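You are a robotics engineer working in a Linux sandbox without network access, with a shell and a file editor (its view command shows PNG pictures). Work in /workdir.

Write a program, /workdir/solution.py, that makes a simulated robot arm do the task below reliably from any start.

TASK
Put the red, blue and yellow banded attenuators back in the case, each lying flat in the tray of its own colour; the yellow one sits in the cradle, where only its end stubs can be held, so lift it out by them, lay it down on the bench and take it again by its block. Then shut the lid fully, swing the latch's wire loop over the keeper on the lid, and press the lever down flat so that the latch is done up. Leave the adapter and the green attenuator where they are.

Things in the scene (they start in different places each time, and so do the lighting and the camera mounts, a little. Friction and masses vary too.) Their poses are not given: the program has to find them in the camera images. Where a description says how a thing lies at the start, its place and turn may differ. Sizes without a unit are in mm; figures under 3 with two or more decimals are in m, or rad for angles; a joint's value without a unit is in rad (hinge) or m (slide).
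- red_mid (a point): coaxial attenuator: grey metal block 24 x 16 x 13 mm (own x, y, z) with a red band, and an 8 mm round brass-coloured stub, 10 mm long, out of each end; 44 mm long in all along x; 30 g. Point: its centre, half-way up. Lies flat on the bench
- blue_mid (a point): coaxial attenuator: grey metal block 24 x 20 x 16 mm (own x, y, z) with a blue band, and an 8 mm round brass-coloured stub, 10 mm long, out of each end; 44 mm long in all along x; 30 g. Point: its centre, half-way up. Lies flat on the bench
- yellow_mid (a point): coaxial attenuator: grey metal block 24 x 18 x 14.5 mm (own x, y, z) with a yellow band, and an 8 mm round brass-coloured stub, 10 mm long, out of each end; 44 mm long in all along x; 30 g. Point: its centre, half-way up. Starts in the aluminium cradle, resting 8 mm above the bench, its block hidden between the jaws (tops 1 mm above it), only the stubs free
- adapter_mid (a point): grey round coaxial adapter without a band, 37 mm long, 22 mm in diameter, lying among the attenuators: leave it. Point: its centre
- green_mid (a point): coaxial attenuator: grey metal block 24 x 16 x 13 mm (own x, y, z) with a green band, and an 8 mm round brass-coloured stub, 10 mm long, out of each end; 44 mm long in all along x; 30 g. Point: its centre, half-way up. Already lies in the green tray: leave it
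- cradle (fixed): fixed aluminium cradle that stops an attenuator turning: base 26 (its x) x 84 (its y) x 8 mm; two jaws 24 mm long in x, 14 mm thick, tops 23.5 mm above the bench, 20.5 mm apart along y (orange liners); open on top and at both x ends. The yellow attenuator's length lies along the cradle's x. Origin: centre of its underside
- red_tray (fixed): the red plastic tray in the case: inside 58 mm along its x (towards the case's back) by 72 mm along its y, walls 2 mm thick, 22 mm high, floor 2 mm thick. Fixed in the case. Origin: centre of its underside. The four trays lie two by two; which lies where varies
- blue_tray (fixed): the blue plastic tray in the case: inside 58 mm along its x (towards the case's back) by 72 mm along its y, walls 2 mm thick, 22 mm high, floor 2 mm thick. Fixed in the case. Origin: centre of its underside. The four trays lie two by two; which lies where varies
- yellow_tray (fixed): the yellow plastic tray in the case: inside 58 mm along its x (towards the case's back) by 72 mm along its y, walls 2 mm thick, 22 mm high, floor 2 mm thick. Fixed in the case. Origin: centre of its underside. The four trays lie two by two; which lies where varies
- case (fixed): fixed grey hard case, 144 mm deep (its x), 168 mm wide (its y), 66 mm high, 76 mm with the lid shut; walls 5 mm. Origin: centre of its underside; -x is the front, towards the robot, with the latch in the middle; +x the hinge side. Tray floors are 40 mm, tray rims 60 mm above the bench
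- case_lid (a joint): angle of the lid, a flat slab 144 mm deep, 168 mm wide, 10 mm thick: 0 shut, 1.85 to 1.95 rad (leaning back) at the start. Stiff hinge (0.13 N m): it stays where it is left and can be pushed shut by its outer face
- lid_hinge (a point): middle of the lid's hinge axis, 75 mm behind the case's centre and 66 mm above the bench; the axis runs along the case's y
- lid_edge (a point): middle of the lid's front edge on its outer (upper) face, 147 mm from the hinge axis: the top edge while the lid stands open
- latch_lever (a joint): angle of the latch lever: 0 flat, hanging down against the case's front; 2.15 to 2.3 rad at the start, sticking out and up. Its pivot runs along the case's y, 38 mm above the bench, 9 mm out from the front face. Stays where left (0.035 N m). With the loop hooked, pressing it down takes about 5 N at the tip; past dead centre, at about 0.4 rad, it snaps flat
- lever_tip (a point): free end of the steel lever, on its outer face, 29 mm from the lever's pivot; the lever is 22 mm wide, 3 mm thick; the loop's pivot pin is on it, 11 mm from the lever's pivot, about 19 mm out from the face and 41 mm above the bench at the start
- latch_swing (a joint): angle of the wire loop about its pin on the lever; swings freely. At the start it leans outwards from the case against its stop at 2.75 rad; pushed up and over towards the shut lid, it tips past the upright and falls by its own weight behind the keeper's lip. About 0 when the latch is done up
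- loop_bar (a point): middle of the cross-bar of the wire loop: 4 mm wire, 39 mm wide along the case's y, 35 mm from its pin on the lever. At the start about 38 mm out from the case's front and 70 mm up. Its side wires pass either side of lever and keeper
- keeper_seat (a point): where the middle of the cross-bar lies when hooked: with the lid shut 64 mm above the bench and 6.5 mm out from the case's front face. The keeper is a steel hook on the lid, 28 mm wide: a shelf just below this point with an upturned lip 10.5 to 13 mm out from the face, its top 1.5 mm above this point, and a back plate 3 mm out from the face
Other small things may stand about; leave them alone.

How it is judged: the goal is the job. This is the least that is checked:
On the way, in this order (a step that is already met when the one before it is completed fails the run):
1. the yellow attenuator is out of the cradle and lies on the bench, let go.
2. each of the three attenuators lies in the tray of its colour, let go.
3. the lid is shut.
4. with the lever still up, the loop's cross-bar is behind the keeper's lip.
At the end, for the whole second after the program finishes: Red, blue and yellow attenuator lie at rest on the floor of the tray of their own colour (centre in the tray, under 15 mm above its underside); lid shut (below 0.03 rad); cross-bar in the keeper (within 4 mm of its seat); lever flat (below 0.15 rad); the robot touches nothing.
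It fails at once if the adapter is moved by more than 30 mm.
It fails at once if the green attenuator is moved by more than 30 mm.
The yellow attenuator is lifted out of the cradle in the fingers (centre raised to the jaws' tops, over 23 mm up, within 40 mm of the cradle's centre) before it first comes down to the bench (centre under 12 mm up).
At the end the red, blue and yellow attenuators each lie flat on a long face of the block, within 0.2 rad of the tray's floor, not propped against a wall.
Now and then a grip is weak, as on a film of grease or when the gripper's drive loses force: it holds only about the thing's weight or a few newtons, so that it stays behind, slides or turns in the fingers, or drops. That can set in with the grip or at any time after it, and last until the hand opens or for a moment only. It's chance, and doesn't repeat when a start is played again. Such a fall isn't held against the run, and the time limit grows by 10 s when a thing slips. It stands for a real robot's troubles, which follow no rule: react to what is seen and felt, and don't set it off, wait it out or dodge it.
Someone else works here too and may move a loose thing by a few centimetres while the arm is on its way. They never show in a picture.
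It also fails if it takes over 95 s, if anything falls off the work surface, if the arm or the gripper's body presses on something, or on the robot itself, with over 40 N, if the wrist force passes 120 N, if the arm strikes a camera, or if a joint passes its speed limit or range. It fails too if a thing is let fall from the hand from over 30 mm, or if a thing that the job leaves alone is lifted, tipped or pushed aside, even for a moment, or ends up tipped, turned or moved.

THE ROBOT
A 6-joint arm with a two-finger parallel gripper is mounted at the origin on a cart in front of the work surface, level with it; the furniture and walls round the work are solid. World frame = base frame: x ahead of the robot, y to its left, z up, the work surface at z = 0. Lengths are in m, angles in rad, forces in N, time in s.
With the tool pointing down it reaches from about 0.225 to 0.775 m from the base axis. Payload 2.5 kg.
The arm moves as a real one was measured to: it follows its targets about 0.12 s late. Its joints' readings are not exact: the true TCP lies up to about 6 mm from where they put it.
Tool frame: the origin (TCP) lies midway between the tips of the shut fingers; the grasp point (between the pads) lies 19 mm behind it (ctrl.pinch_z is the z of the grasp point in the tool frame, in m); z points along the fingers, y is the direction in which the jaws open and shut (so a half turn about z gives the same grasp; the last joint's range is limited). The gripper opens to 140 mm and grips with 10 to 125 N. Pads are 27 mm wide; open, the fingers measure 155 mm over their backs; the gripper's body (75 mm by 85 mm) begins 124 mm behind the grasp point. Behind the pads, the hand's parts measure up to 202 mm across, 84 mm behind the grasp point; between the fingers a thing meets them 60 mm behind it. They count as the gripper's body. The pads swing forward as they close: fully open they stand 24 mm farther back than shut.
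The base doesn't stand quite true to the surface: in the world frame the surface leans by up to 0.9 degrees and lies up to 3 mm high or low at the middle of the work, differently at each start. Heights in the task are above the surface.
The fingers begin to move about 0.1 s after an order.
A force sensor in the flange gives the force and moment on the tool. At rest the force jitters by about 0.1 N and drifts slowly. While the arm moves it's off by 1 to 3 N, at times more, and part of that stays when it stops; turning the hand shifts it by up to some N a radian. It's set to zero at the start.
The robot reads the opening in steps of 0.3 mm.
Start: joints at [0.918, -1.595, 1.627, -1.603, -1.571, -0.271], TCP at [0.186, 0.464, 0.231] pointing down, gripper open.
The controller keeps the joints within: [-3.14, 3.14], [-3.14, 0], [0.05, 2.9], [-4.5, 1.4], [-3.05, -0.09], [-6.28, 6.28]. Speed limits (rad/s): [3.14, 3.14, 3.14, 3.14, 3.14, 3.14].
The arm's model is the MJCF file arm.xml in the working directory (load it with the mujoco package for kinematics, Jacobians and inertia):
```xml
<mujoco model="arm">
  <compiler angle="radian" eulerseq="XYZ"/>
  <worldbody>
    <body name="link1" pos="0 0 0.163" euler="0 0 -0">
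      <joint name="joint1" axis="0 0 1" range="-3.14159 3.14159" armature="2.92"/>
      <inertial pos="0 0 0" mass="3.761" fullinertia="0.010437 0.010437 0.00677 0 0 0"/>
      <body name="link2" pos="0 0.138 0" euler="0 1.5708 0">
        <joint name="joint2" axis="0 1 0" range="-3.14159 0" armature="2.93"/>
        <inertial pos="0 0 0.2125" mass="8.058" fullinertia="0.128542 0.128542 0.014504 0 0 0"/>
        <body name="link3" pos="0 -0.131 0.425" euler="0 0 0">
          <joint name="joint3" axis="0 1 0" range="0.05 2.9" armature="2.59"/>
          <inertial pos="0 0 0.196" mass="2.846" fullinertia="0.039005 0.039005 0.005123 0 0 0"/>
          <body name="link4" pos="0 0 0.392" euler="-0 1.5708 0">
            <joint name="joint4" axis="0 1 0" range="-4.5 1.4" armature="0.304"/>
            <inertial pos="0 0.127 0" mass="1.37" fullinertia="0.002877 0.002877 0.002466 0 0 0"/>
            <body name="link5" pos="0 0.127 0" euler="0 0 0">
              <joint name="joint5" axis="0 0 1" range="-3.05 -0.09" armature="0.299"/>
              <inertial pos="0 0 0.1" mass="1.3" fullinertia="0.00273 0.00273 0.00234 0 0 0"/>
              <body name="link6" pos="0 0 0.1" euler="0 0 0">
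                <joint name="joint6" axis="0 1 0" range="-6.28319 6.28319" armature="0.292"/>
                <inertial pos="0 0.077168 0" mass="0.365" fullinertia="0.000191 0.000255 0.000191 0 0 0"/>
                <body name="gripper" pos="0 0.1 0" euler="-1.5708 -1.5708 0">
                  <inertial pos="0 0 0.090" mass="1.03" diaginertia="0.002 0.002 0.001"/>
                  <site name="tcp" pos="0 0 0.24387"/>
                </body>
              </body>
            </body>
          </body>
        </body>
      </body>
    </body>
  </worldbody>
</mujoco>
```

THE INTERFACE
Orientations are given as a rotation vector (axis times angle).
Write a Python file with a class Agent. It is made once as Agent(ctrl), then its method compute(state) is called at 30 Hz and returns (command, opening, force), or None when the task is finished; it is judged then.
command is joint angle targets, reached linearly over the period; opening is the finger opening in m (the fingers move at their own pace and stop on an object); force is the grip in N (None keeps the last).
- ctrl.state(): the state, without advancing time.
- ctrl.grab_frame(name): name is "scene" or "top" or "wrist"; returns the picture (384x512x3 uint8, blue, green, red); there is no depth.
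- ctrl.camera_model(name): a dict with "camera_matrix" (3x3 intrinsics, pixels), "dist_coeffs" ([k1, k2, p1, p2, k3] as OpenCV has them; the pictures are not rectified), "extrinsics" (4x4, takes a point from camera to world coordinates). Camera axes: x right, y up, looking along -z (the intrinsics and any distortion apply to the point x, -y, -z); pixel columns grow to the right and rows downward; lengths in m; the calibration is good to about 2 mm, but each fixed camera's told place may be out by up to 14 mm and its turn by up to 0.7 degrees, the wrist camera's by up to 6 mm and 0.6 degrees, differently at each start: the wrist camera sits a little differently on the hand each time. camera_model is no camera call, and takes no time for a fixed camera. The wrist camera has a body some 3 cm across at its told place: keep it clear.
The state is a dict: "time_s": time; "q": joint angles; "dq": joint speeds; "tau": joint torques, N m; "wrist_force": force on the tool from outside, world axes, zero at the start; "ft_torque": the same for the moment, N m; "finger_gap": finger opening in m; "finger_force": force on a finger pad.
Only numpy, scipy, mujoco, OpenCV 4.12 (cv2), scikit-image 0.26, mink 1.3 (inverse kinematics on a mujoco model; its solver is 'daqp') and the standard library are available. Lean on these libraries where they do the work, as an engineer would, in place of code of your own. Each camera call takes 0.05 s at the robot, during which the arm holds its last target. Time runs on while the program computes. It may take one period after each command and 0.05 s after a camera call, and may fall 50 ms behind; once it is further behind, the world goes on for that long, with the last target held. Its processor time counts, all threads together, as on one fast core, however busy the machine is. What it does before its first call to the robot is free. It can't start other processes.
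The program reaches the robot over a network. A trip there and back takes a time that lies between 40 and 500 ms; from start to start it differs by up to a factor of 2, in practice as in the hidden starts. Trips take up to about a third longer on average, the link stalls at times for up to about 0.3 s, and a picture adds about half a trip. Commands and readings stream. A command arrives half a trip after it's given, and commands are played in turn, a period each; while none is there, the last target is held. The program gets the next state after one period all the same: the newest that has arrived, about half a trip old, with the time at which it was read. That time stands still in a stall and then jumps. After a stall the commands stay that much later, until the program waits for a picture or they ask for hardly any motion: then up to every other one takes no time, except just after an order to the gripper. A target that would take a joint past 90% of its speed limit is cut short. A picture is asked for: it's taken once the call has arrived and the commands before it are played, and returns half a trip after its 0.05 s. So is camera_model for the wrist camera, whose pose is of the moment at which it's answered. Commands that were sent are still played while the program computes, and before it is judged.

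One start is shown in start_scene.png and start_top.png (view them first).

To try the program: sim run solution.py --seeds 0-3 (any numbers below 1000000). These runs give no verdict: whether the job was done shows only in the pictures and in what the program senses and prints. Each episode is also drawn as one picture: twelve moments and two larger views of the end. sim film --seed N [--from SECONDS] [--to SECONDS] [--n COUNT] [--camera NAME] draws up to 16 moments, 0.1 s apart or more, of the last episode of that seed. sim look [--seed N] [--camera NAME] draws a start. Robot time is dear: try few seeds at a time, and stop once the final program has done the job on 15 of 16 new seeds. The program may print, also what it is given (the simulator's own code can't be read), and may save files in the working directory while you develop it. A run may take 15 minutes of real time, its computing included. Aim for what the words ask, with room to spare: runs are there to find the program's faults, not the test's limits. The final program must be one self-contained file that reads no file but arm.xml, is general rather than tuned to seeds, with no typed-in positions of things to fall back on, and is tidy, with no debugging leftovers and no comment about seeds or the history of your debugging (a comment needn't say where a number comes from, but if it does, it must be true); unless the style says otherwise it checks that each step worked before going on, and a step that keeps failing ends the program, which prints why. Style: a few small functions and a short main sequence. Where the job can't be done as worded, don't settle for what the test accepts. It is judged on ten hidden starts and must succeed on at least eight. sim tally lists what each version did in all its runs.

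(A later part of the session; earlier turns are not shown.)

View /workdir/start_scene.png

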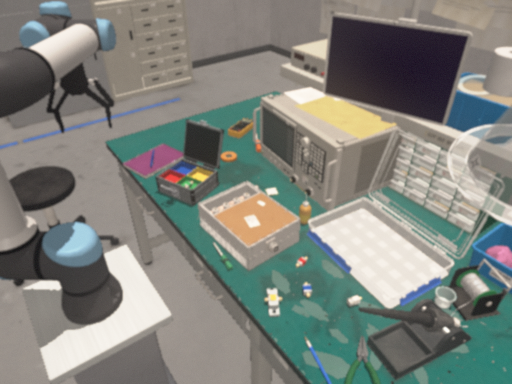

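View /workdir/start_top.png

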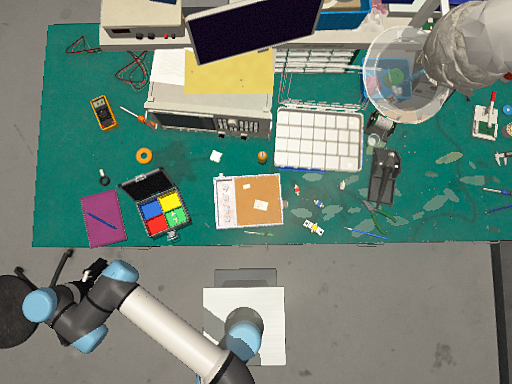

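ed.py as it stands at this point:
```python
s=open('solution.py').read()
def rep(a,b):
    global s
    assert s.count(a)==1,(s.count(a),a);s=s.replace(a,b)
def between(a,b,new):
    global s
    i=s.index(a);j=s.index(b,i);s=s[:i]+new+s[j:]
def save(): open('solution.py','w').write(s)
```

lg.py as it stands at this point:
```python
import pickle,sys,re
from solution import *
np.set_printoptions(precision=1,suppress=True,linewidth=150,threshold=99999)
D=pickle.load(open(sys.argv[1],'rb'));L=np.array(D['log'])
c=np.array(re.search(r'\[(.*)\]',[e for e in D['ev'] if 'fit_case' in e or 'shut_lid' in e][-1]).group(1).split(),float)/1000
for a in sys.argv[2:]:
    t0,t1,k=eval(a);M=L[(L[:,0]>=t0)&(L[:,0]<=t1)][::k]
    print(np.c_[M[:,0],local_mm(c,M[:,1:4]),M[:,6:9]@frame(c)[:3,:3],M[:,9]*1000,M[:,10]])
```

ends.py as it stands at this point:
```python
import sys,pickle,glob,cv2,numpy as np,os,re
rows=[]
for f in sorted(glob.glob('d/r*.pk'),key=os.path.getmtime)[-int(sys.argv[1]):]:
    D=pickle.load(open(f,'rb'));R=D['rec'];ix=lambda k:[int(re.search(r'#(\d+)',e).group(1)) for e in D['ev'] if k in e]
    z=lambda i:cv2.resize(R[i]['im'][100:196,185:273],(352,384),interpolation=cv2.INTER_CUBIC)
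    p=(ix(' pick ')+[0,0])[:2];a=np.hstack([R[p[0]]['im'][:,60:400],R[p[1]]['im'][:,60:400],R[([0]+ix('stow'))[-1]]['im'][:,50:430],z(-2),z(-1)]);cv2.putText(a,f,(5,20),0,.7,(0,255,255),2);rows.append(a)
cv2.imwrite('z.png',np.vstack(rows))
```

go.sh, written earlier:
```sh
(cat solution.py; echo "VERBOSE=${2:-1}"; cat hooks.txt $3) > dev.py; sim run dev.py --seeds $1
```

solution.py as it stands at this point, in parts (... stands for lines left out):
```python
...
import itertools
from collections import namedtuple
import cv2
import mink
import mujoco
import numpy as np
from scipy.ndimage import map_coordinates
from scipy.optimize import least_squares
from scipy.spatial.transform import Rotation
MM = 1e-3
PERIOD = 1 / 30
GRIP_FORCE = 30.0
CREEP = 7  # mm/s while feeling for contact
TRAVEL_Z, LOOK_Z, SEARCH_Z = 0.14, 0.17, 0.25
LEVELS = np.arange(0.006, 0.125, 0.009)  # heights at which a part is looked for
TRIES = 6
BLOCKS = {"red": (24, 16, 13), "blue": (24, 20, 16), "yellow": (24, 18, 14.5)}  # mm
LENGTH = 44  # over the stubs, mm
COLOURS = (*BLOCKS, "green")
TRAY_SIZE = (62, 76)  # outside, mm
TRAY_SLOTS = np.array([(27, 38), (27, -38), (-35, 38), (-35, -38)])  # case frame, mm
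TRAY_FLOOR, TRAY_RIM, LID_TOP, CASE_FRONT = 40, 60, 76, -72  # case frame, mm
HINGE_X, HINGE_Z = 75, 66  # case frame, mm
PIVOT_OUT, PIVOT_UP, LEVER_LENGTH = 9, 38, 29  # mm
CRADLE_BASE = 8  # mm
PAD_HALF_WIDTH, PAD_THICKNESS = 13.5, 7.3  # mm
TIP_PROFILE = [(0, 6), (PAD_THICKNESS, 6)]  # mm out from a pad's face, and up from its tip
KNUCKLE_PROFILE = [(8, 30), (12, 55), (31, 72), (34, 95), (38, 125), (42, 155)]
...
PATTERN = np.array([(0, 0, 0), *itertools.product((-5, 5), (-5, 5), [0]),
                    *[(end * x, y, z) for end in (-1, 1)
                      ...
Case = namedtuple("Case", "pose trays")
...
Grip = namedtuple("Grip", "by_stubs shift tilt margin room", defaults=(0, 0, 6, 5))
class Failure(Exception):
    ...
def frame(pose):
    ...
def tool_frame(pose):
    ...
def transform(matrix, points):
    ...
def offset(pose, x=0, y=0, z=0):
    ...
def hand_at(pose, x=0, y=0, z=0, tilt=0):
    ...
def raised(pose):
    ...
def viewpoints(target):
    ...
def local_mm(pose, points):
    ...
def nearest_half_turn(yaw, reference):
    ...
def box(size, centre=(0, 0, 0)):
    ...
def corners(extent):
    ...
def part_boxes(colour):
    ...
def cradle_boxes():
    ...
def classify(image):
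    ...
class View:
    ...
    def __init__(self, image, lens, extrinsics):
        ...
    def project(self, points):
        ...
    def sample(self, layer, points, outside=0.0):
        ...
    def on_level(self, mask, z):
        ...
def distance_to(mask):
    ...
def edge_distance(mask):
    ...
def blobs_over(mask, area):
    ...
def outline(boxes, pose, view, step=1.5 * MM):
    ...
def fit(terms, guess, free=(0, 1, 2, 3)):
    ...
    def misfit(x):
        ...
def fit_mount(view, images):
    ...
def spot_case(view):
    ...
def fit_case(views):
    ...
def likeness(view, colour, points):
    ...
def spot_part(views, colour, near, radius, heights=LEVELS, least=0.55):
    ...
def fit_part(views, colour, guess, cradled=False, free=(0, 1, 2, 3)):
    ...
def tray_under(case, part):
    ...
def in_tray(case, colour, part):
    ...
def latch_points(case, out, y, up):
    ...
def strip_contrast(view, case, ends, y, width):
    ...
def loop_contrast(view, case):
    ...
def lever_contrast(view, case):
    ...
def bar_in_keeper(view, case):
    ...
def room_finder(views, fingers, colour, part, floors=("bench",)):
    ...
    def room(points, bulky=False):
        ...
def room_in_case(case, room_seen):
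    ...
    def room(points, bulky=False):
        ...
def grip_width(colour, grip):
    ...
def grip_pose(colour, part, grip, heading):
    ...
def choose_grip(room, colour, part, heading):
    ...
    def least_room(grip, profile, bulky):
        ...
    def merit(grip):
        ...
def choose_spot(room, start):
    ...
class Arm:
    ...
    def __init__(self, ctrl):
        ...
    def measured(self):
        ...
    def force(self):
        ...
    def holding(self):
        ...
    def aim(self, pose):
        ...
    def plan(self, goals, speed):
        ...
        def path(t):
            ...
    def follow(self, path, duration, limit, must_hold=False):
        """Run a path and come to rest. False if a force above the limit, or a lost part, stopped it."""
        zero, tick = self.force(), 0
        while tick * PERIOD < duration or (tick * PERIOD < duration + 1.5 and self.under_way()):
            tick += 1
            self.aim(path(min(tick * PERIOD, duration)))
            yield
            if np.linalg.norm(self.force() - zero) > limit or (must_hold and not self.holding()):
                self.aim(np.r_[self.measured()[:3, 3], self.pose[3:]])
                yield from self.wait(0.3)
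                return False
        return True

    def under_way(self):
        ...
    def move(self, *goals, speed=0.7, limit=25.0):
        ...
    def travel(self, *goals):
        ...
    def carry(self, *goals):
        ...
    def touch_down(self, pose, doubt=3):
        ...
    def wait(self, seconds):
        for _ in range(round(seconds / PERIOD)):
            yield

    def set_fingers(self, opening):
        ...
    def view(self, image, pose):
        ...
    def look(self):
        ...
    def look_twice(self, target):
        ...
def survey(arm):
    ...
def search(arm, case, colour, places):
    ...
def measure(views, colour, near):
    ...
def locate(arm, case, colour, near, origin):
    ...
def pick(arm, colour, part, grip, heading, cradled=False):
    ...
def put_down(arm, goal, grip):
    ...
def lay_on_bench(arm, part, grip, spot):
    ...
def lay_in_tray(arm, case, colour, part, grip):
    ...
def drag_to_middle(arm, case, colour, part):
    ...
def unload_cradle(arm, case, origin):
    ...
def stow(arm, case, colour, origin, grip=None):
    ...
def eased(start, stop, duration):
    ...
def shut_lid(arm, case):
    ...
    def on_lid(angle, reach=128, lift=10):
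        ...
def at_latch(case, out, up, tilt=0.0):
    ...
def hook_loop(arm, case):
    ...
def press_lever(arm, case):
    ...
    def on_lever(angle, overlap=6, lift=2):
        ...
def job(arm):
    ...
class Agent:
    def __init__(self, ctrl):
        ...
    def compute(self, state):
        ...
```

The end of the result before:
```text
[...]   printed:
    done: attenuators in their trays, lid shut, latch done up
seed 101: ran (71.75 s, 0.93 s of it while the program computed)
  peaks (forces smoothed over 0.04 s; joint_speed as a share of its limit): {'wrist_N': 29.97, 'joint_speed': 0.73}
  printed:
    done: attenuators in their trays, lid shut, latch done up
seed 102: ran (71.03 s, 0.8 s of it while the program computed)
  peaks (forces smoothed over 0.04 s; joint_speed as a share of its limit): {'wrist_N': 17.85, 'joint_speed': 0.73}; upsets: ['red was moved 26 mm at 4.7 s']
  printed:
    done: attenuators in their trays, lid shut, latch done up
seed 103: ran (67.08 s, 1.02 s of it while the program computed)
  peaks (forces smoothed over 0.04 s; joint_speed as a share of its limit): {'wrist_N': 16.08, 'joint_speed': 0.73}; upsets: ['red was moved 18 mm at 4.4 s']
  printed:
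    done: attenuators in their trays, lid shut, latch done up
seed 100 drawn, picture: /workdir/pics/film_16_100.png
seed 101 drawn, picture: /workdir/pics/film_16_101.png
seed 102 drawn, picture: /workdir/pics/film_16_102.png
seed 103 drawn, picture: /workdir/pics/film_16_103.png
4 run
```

```bash
cd /workdir; cat > sheet.py <<'E'
import sys,subprocess,glob,cv2,numpy as np
def film(s,t,c):
    o=subprocess.run(f'sim film --seed {s} --from {t} --to {t+.1} --n 1 --camera {c}',shell=True,capture_output=True,text=True).stdout
    return cv2.imread(o.split('picture: ')[1].strip())
rows=[]
for a in sys.argv[1:]:
    s,T=a.split(':');T=float(T);F=cv2.imread(sorted(glob.glob(f'pics/film_*_{s}.png'))[-1])
    def cut(im):
        m=im.max(2)>0;return cv2.resize(im[:np.flatnonzero(m.any(1)).max()+1,:np.flatnonzero(m.any(0)).max()+1],(600,450))
    w=cut(film(s,T-17.4,'wrist'));t0=cut(film(s,0,'top'));t1=F[675:,600:];z=lambda i,w:cv2.resize(i,(w,300),interpolation=cv2.INTER_CUBIC)
    r=np.hstack([z(w[60:400,60:480],370),z(F[675+110:675+220,210:330],330),z(t0[185:290,310:450],400),z(t1[185:290,310:450],400)]);cv2.putText(r,s,(5,22),0,.8,(0,255,255),2);rows.append(r)
cv2.imwrite('z.png',np.vstack(rows))
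E
python sheet.py 100:70.15 101:71.75 102:71.03 103:67.08
```

View /workdir/z.png

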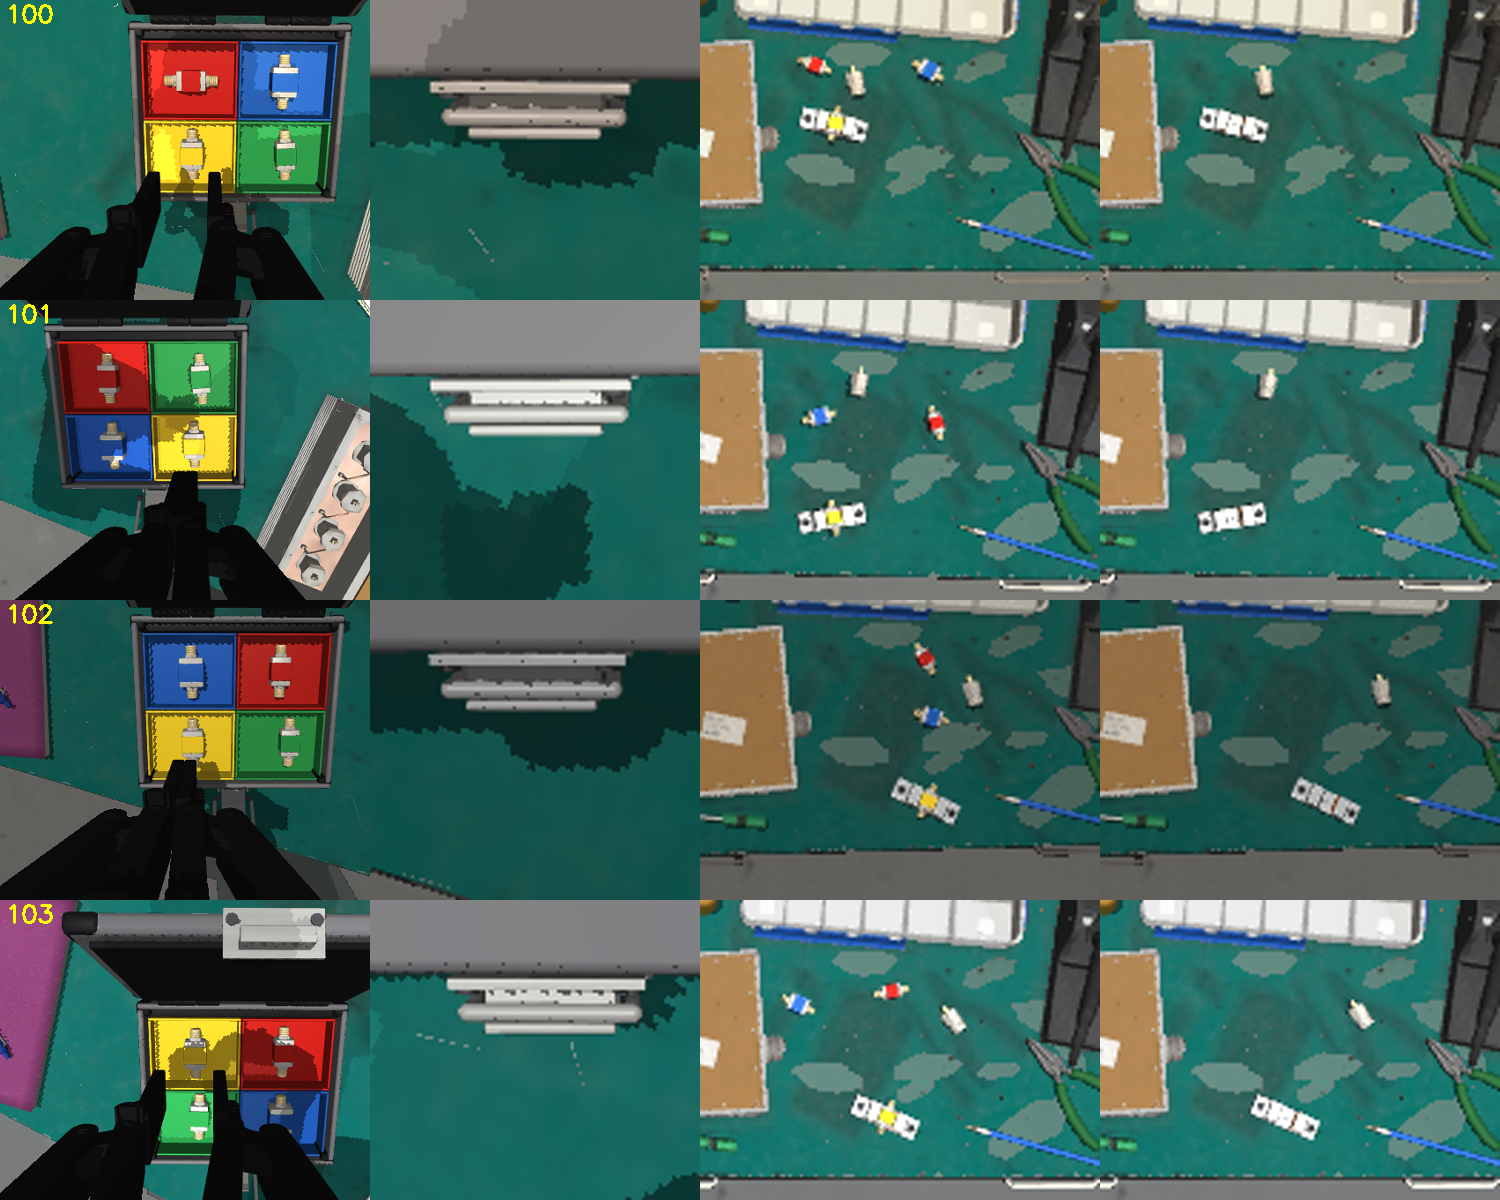

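```bash
cd /workdir; cat > a7.py <<'E'
import subprocess,cv2,numpy as np
def film(s,t,c):
    o=subprocess.run(f'sim film --seed {s} --from {t} --to {t+.1} --n 1 --camera {c}',shell=True,capture_output=True,text=True).stdout
    im=cv2.imread(o.split('picture: ')[1].strip());m=im.max(2)>0;return cv2.resize(im[:np.flatnonzero(m.any(1)).max()+1,:np.flatnonzero(m.any(0)).max()+1],(600,450))
rows=[]
for s in(101,103):
    r=[]
    for t in(0,.3,1,3,15,66):
        a=cv2.resize(film(s,t,'top')[185:260,340:415],(300,300),interpolation=cv2.INTER_CUBIC);cv2.putText(a,f'{s} {t}s',(5,290),0,.7,(0,255,255),2);r.append(a)
    rows.append(np.hstack(r))
cv2.imwrite('z.png',np.vstack(rows))
E
python a7.py
```

View /workdir/z.png

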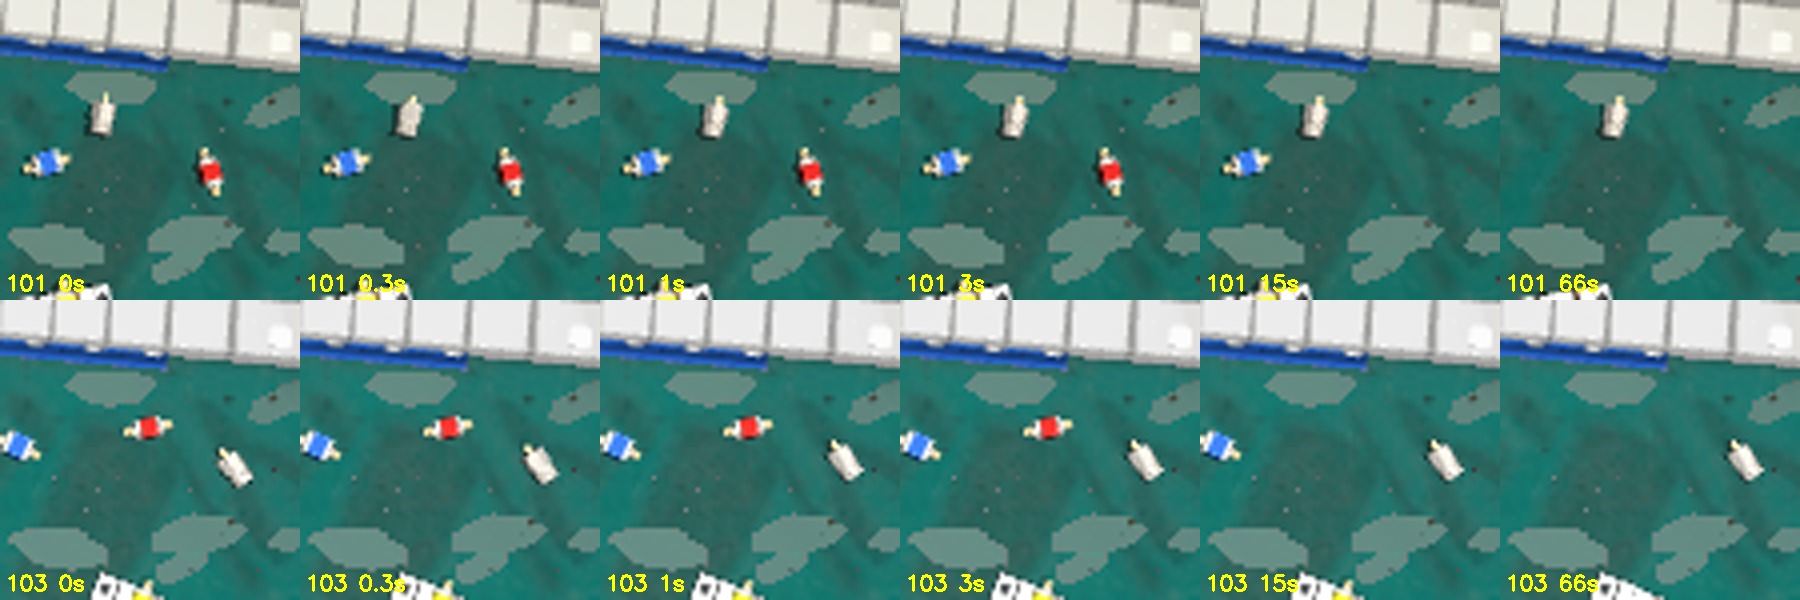

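```bash
cd /workdir; sed -i "s/film(s,0,'top')/film(s,3,'top')/" sheet.py; cat > fin.sh <<'E'
sim run solution.py --seeds $1 | tee out.txt | grep -v drawn; python sheet.py $(sed -nE 's/^seed ([0-9]+):.*\(([0-9.]+) s.*/\1:\2/p' out.txt)
E
sh fin.sh 104-109
```

View /workdir/z.png

```text
seed 104: ran (79.7 s, 1.06 s of it while the program computed)
  peaks (forces smoothed over 0.04 s; joint_speed as a share of its limit): {'wrist_N': 33.03, 'joint_speed': 0.73}
  printed:
    the yellow attenuator is not laid down yet: looking for it again
    done: attenuators in their trays, lid shut, latch done up
seed 105: ran (71.59 s, 0.83 s of it while the program computed)
  peaks (forces smoothed over 0.04 s; joint_speed as a share of its limit): {'wrist_N': 21.06, 'joint_speed': 0.69}; upsets: ['red was moved 29 mm at 4.8 s']
  printed:
    done: attenuators in their trays, lid shut, latch done up
seed 106: ran (68.08 s, 0.68 s of it while the program computed)
  peaks (forces smoothed over 0.04 s; joint_speed as a share of its limit): {'wrist_N': 13.02, 'joint_speed': 0.73}
  printed:
    done: attenuators in their trays, lid shut, latch done up
seed 107: ran (61.12 s, 0.69 s of it while the program computed)
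  peaks (forces smoothed over 0.04 s; joint_speed as a share of its limit): {'wrist_N': 35.51, 'joint_speed': 0.73}
  printed:
    stopped: the hand ran into something
seed 108: ran (69.37 s, 0.72 s of it while the program computed)
  peaks (forces smoothed over 0.04 s; joint_speed as a share of its limit): {'wrist_N': 18.28, 'joint_speed': 0.73}; upsets: ['red was moved 27 mm at 4.5 s']
  printed:
    done: attenuators in their trays, lid shut, latch done up
seed 109: ran (68.44 s, 0.71 s of it while the program computed)
  peaks (forces smoothed over 0.04 s; joint_speed as a share of its limit): {'wrist_N': 28.82, 'joint_speed': 0.74}
  printed:
    done: attenuators in their trays, lid shut, latch done up
6 run
```

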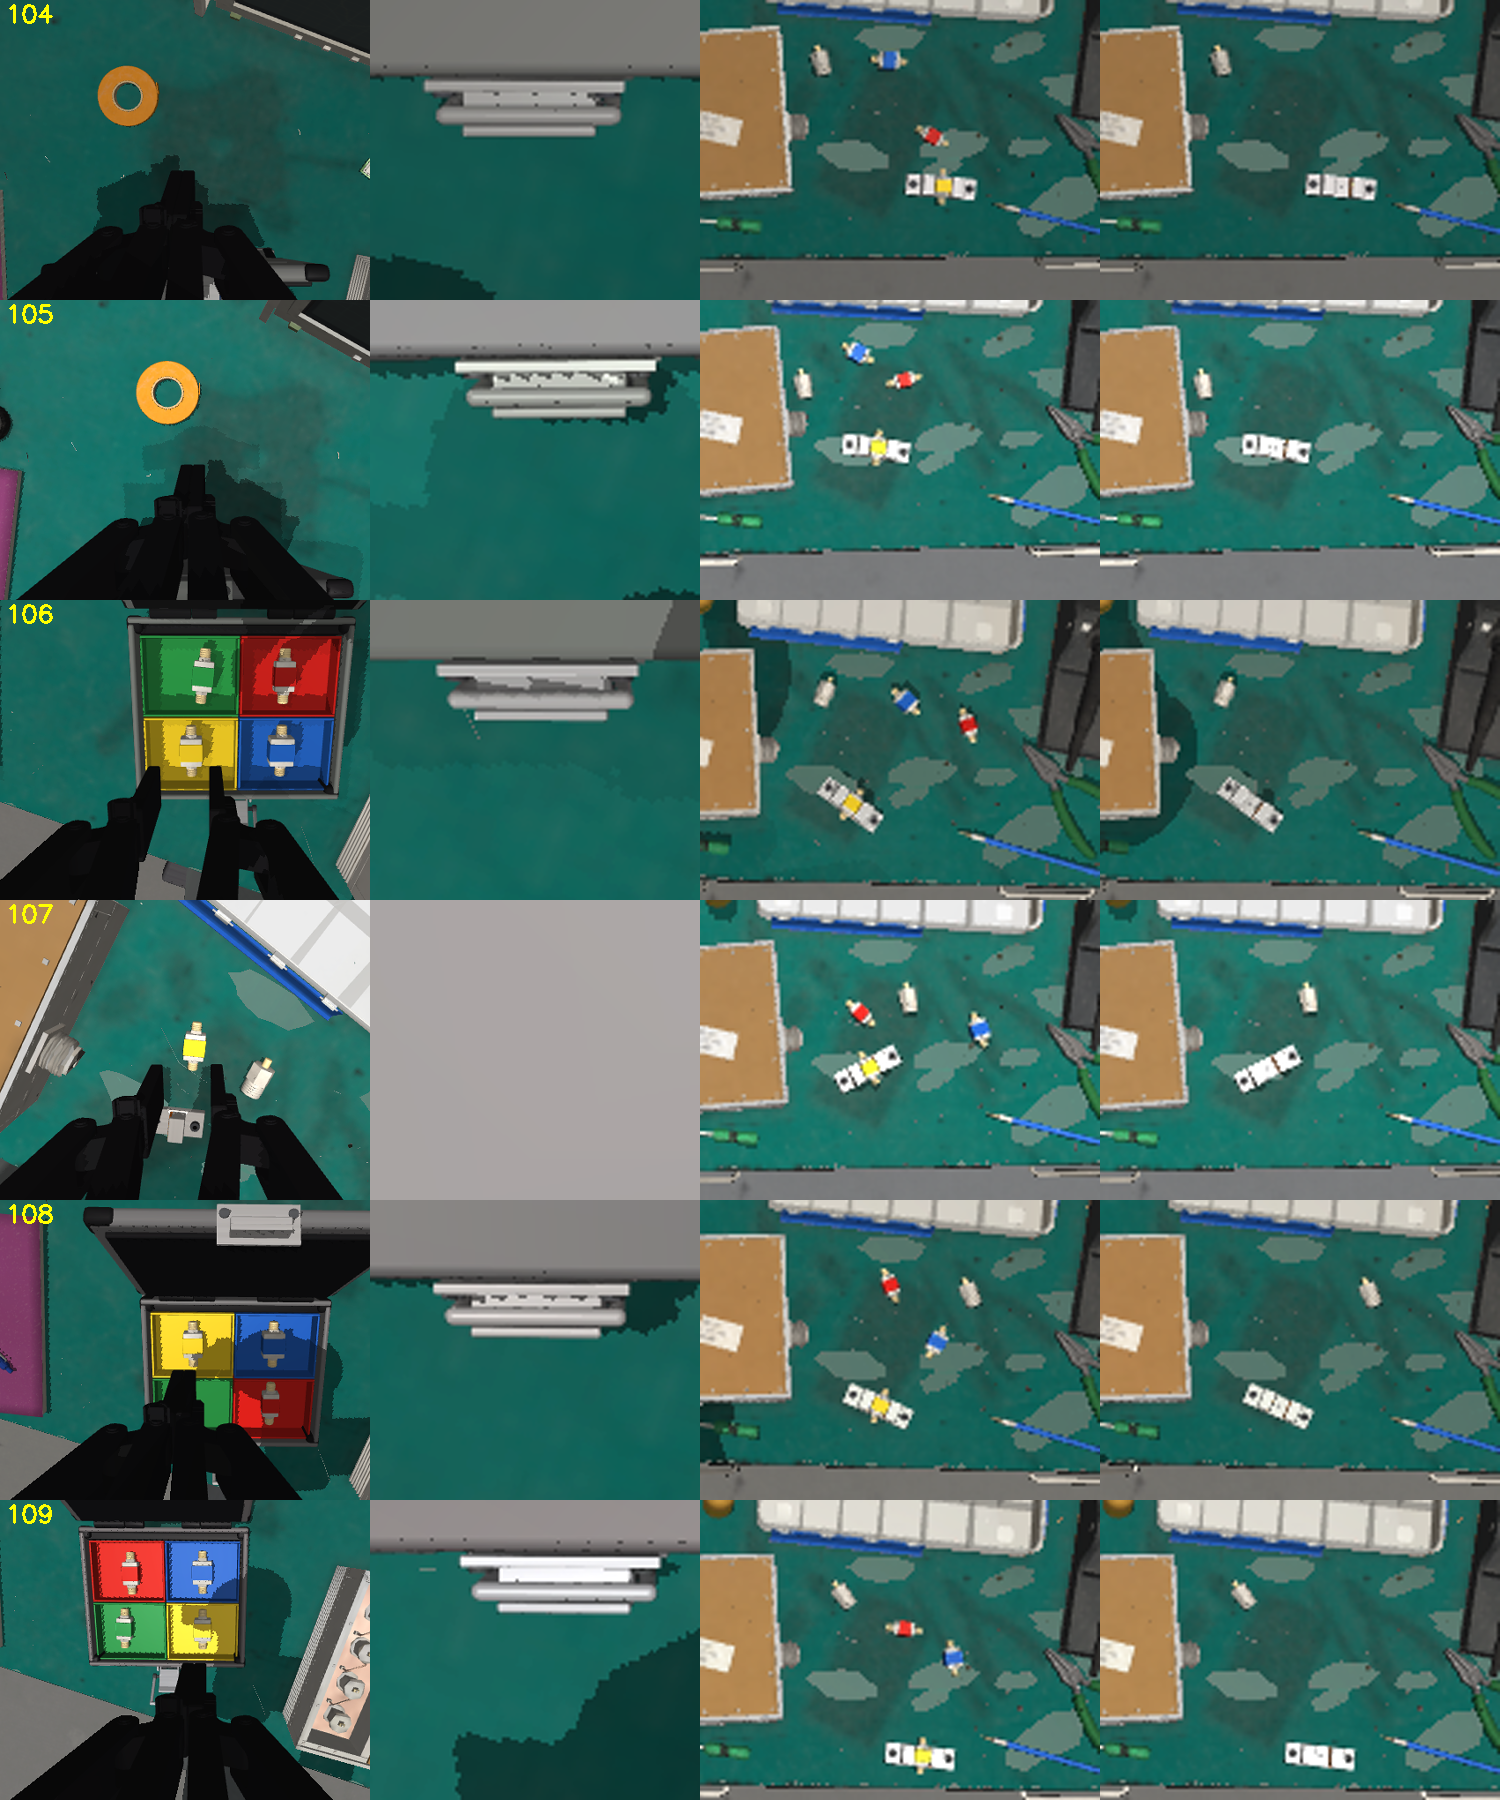

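```bash
cd /workdir; python - <<'E'
from ed import *
rep('''                self.aim(np.r_[self.measured()[:3, 3], self.pose[3:]])
                yield from self.wait(0.3)
                return False
        return True
''','''                yield from self.ease_off(zero)
                return False
        return True

    def ease_off(self, zero):
        """Stop where the hand is, then give way until it presses only lightly."""
        self.aim(np.r_[self.measured()[:3, 3], self.pose[3:]])
        for _ in range(4):
            yield from self.wait(0.3)
            push = self.force() - zero
            if np.linalg.norm(push) < 6:
                return
            self.aim(self.pose + np.r_[push / STIFFNESS * MM, 0, 0])
''')
rep('''        for _ in range(round(seconds / PERIOD)):
            yield
''','''        """Wait by the readings' own clock, which stands still while the link stalls."""
        until = self.state["time_s"] + seconds
        while self.state["time_s"] < until:
            yield
''')
rep('CREEP = 7','STIFFNESS = 12  # N/mm, of the hand against something solid\nCREEP = 7')
save()
E
cp $(sim film --seed 104 --from 35 --to 44 --n 12 --camera wrist | sed 's/picture: //') z.png
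sh go.sh 107 0; python - <<'E'
import pickle,glob,os,numpy as np
D=pickle.load(open(sorted(glob.glob('d/r*.pk'),key=os.path.getmtime)[-1],'rb'));L=np.array(D['log'])
np.set_printoptions(precision=2,suppress=True,linewidth=150);L[:,3]*=1000
i=np.flatnonzero(L[:,8]>9);i=np.unique(np.r_[i,i-1,i+1]);print(L[i][:,[0,3,6,7,8]]);print([e for e in D['ev'] if 'touch' in e])
E
```

View /workdir/z.png

```text
seed 107: ran (72.77 s, 0.72 s of it while the program computed)
  peaks (forces smoothed over 0.04 s; joint_speed as a share of its limit): {'wrist_N': 38.9, 'joint_speed': 0.73}
  printed:
      6.1 #5 choose_grip (False, 0, 0, 6, np.float64(5.0)) 
     16.3 #8 stow None 
     19.8 #10 choose_grip (False, 0, 0, 6, np.float64(5.0)) 
     30.4 #13 stow None 
     53.1 #19 stow None 
     59.8 #19 shut_lid [486.3 274.1   4.4 491.3] 
     64.7 #21 hook_loop None 
    stopped: the lever is down, but the loop's bar does not show in the keeper
    d/r21398948.pk
seed 107 drawn, picture: /workdir/pics/film_23_107.png
1 run
[[ 14.58  43.96  -2.35  -0.52   6.89]
 [ 14.62  45.52  -2.88  -0.83   9.37]
 [ 14.65  45.52  -3.48  -1.51  12.17]
 [ 14.67  45.52  -4.01  -1.61  13.31]
 [ 14.72  45.52  -4.38  -1.7   15.9 ]
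 [ 14.75  45.52  -1.99  -0.45   7.81]
 [ 28.68  46.35  -2.69  -1.03   8.23]
 [ 28.72  46.35  -3.24  -1.63  12.12]
 [ 28.74  46.35  -3.84  -1.81  14.  ]
 [ 28.77  46.35  -4.23  -2.02  16.39]
 [ 28.82  46.35  -1.46  -0.38   7.28]
 [ 41.01   4.64   0.05   2.81   6.66]
 [ 41.05   4.64  -0.82   3.18   9.56]
 [ 41.07   4.64  -1.06   3.44  11.18]
 [ 41.11   4.64  -1.78   3.7   14.55]
 [ 41.14   4.64  -0.22   2.79   9.51]
 [ 41.17   4.64   1.93   0.87   2.38]
 [ 51.44  45.01  -2.94  -1.08   8.79]
 [ 51.48  45.01  -3.23  -0.64  10.85]
 [ 51.5   45.01  -3.7   -1.02  12.88]
 [ 51.53  45.01  -4.45  -1.15  15.17]
 [ 51.58  45.01  -1.71  -0.25   6.41]
 [ 59.22  74.56  -3.02  -1.43   7.51]
 [ 59.24  77.53  -4.23  -1.69   9.67]
 [ 59.28  77.53  -5.8   -2.57  13.89]
 [ 59.31  77.53  -6.96  -2.53  16.11]
 [ 59.34  77.53  -8.12  -3.04  19.32]
 [ 59.38  77.53 -10.07  -3.75  23.35]
 [ 59.42  77.53 -11.39  -4.4   26.38]
 [ 59.44  77.53 -12.59  -4.77  28.83]
 [ 59.48  77.53 -14.37  -5.21  32.54]
 [ 59.52  77.53 -15.84  -5.99  35.28]
 [ 59.54  80.44 -16.94  -6.31  37.72]
 [ 59.58  80.44 -14.57  -5.36  32.34]
 [ 59.62  80.44  -7.84  -3.17  14.88]
 [ 59.64  80.44  -5.38  -2.03   8.97]
 [ 68.67  17.47  -9.31  -4.85   7.47]
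 [ 68.71  17.47 -11.15  -5.45   9.67]
 [ 68.72  17.47 -11.67  -6.1   10.24]
 [ 68.77  17.47 -12.5   -6.23  10.67]
 [ 68.81  17.47 -12.63  -6.28  11.26]
 [ 68.83  17.47 -12.66  -6.34  11.24]
 [ 68.88  17.47 -12.4   -6.39  11.2 ]
 [ 68.9   17.47 -12.73  -6.32  11.23]
 [ 68.94  17.47 -12.73  -6.19  11.06]
 [ 68.97  17.47 -12.86  -6.21  11.25]
 [ 68.99  17.47 -12.93  -6.39  11.07]
 [ 69.04  17.47 -12.67  -6.41  11.11]
 [ 69.08  17.47 -12.62  -6.37  11.44]
 [ 69.11  17.47 -12.74  -6.26  11.29]
 [ 69.13  17.47 -12.85  -6.24  11.05]
 [ 69.17  17.47 -12.48  -6.21  11.13]
 [ 69.2   17.47 -12.75  -6.17  11.14]
 [ 69.23  17.47 -12.82  -6.39  11.24]
 [ 69.28  17.47 -12.68  -6.36  11.11]
 [ 69.3   17.47 -12.98  -6.32  11.15]
 [ 69.33  17.47 -12.89  -6.12  10.95]
 [ 69.37  17.47 -12.52  -6.23  11.17]
 [ 69.41  17.47 -12.82  -6.35  11.36]
 [ 69.44  17.47 -12.74  -6.18  11.15]
 [ 69.47  17.47 -13.    -5.92  11.06]
 [ 69.5   17.47 -12.82  -6.03  11.1 ]
 [ 69.53  17.47 -12.51  -6.39  11.3 ]
 [ 69.56  17.47 -12.7   -6.21  11.03]
 [ 69.61  17.47 -12.68  -6.05  11.09]
 [ 69.64  17.47 -12.63  -6.21  11.17]
 [ 69.66  17.47 -12.46  -6.2   11.25]
 [ 69.71  17.47 -12.76  -6.13  11.06]
 [ 69.73  17.47 -12.64  -5.92  11.22]
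 [ 69.78  17.47 -12.47  -6.23  11.12]
 [ 69.8   17.47 -12.33  -6.12  11.25]
 [ 69.82  17.47 -12.93  -6.15  11.28]
 [ 69.88  17.47 -12.62  -6.31  11.03]
 [ 69.9   17.47 -12.67  -6.21  11.3 ]
 [ 69.93  17.47 -12.85  -6.02  11.37]
 [ 69.97  17.47 -12.65  -6.25  11.29]
 [ 70.01  17.47 -12.65  -6.25  11.27]
 [ 70.03  17.47 -12.66  -6.21  11.22]
 [ 70.08  17.47 -12.64  -6.32  11.13]
 [ 70.1   17.52 -12.51  -6.29  11.12]
 [ 70.12  17.82 -12.81  -6.19  11.27]
 [ 70.17  18.49 -12.65  -6.02  11.26]
 [ 70.21  19.55 -12.59  -6.22  10.97]
 [ 70.22  20.9  -12.46  -5.89  10.86]
 [ 70.27  22.43  -7.89  -3.95   5.8 ]]
[' 14.9 #7 touch_down True dz=-0.6', ' 28.9 #12 touch_down True dz=0.3', ' 41.3 #16 touch_down True dz=0.2', ' 51.7 #18 touch_down True dz=-1.1', ' 59.8 #19 touch_down True dz=2.3']
```

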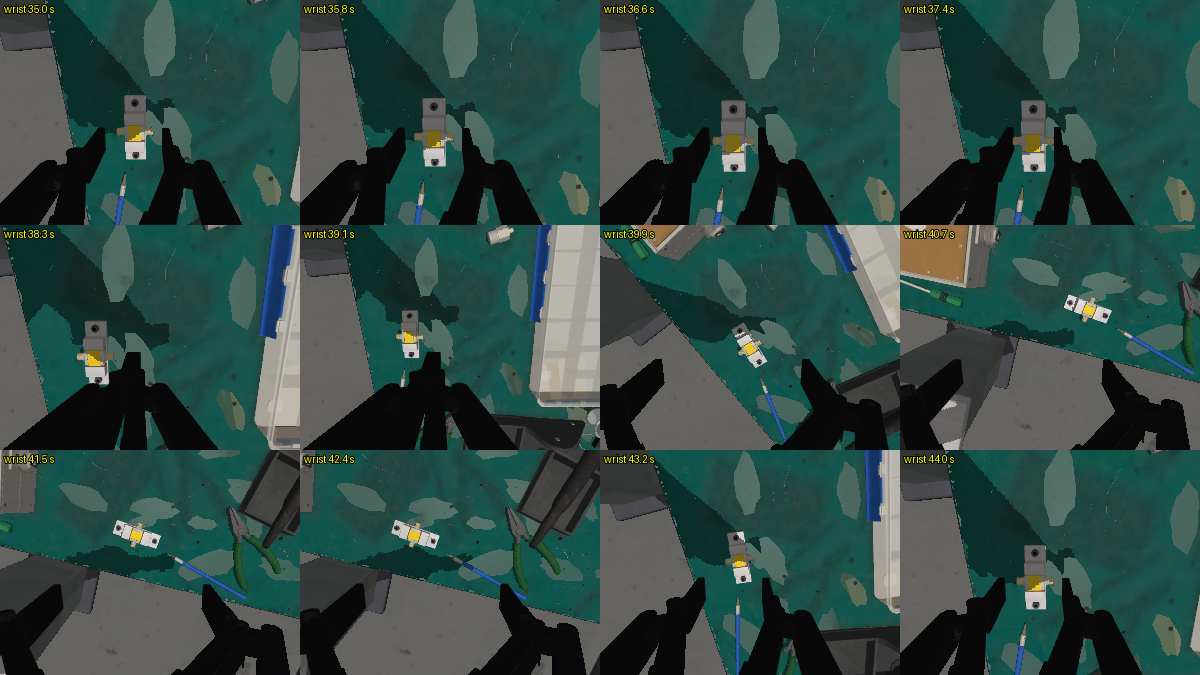

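```bash
cd /workdir; python lg.py d/r21398948.pk 62,70.6,4; python ends.py 1; cp $(sim film --seed 107 --from 63 --to 71 --n 16 --camera wrist | sed 's/picture: //') z2.png; python -c "
import cv2,numpy as np
a=cv2.imread('z2.png');t=[cv2.resize(a[r*225+65:r*225+145,c*300+100:c*300+180],None,fx=4,fy=4,interpolation=cv2.INTER_CUBIC) for r in range(4) for c in range(4)]
cv2.imwrite('z2.png',np.vstack([np.hstack(t[i:i+4]) for i in range(0,16,4)]))"
```

View /workdir/z.png

View /workdir/z2.png

```text
[[  62.  -142.9   -0.    46.1   -0.6    0.3   -0.3    0.     0. ]
 [  62.2 -142.    -0.    46.6   -0.7    0.2   -0.4    0.     0. ]
 [  62.3 -138.7   -0.    48.7   -0.7   -0.1   -0.2    0.     0. ]
 [  62.4 -133.2   -0.    52.3   -0.7    0.1   -0.9    0.     0. ]
 [  62.6 -126.5   -0.    56.5   -0.6    0.2   -0.6    0.     0. ]
 [  62.7 -120.5   -0.    60.4   -0.8   -0.2   -0.5    0.     0. ]
 [  62.8 -116.5   -0.    63.    -0.9   -0.5    0.2    0.     0. ]
 [  63.  -112.7   -0.    64.4   -0.3    0.6   -0.3    0.     0. ]
 [  63.1 -105.7   -0.    65.6   -1.     0.1   -0.7    0.     0. ]
 [  63.2  -99.    -0.    66.7   -0.7    0.4   -0.     0.     0. ]
 [  63.4  -96.9   -0.    67.    -0.3    0.3   -0.2    0.     0. ]
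 [  63.5  -96.9   -0.    67.    -0.2    0.1   -1.     0.     0. ]
 [  63.6  -96.9   -0.    67.2   -1.     0.3   -0.4    0.     0. ]
 [  63.8 -101.5   -0.    77.3   -0.6    0.4   -0.5    0.     0. ]
 [  63.9 -108.3   -0.    88.7   -0.1    0.1   -0.9    0.     0. ]
 [  64.  -121.2   -0.    89.4   -0.9    0.6    0.4    0.     0. ]
 [  64.2 -139.    -0.    89.8   -0.1   -0.    -0.     0.     0. ]
 [  64.3 -147.3   -0.    90.    -0.4   -0.4    0.3    0.     0. ]
 [  64.4 -147.5   -0.    90.    -0.3    0.9    0.9    0.     0. ]
 [  64.5 -147.5   -0.    90.     0.3   -0.1   -0.3    0.     0. ]
 [  64.7 -147.5   -0.    90.    -0.1    0.1   -0.3    0.     0. ]
 [  65.2 -143.8   -0.    88.5    0.3    0.1   -0.     0.     0. ]
 [  65.3 -129.    -0.    82.3   -0.3    0.2   -0.1    0.     0. ]
 [  65.4 -112.2   -0.    75.3   -0.4   -0.3    0.     0.     0. ]
 [  65.6 -105.4   -0.    71.    -0.2   -0.1   -0.3    0.     0. ]
 [  65.7 -105.3   -0.    61.6   -1.2    0.4   -0.1    0.     0. ]
 [  65.8 -105.3   -0.    60.4   -0.8    0.7   -0.6    0.     0. ]
 [  66.  -105.3   -0.    60.4   -0.4    0.2   -0.7    0.     0. ]
 [  66.1 -105.3   -0.    60.4   -0.3    0.3   -0.3    0.     0. ]
 [  66.2 -105.9   -0.    59.9   -0.6    0.5   -0.1    0.     0. ]
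 [  66.4 -107.2   -0.    58.9   -0.2    0.3   -0.5    0.     0. ]
 [  66.5 -109.1   -0.    57.2   -0.3    0.1    0.2    0.     0. ]
 [  66.6 -111.3   -0.    54.6   -0.3    0.3    0.5    0.     0. ]
 [  66.8 -113.6   -0.    51.3   -1.     0.5    2.9    0.     1.3]
 [  66.9 -115.6   -0.    47.    -8.     0.8    8.    -0.     4.4]
 [  67.  -116.9   -0.    42.   -11.6    0.4    8.5    0.     5.3]
 [  67.2 -117.4   -0.    36.6   -6.1    0.3    3.1   -0.     2.1]
 [  67.3 -117.    -0.    31.5   -2.8    0.6    1.2   -0.     0.7]
 [  67.4 -115.7   -0.    27.2   -1.8    0.1    1.    -0.     0.7]
 [  67.6 -113.7   -0.    23.3   -2.6    0.3    1.2   -0.     0.8]
 [  67.7 -111.1   -0.    20.    -3.5    0.1    1.    -0.     1.1]
 [  67.8 -108.3   -0.    17.4   -4.5   -0.3    1.5    0.     1.8]
 [  68.  -105.4   -0.    15.6   -5.1   -0.2    0.     0.     1.8]
 [  68.1 -102.9   -0.    14.3   -5.    -0.3   -1.2    0.     1.6]
 [  68.2 -100.8   -0.    13.6   -3.8   -0.7   -1.4    0.     1.2]
 [  68.4  -99.4   -0.    13.2   -2.3   -0.1   -1.7    0.     0.8]
 [  68.5  -98.7   -0.    13.1   -1.6   -0.2   -1.1    0.     0.6]
 [  68.6  -98.6   -0.    13.1   -7.9   -0.     4.7    0.     3.5]
 [  68.8  -98.6   -0.    13.1  -14.     0.4   10.7    0.     6.4]
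 [  68.9  -98.6   -0.    13.1  -14.2    0.4   11.2    0.     6.6]
 [  69.   -98.6   -0.    13.1  -14.2    0.3   11.1    0.     6.6]
 [  69.2  -98.6   -0.    13.1  -13.9    0.4   11.1    0.     6.6]
 [  69.3  -98.6   -0.    13.1  -14.4    0.6   11.2    0.     6.6]
 [  69.4  -98.6   -0.    13.1  -14.1    0.6   11.2    0.     6.6]
 [  69.6  -98.6   -0.    13.1  -14.1    0.5   11.     0.     6.6]
 [  69.7  -98.6   -0.    13.1  -14.1    0.6   11.1    0.     6.6]
 [  69.8  -98.6   -0.    13.1  -14.3    0.7   11.3    0.     6.6]
 [  70.   -98.6   -0.    13.1  -14.1    0.5   11.3    0.     6.6]
 [  70.1  -98.7   -0.    13.1  -14.     0.4   11.1    0.     6.6]
 [  70.2 -110.6   -0.    16.5  -13.8    0.7   10.9    0.     6.4]
 [  70.4 -130.    -0.    22.6    1.4    0.3   -1.4    0.     0. ]
 [  70.5 -136.6   -0.    37.5   -1.3   -0.1   -1.2    0.     0. ]]
```

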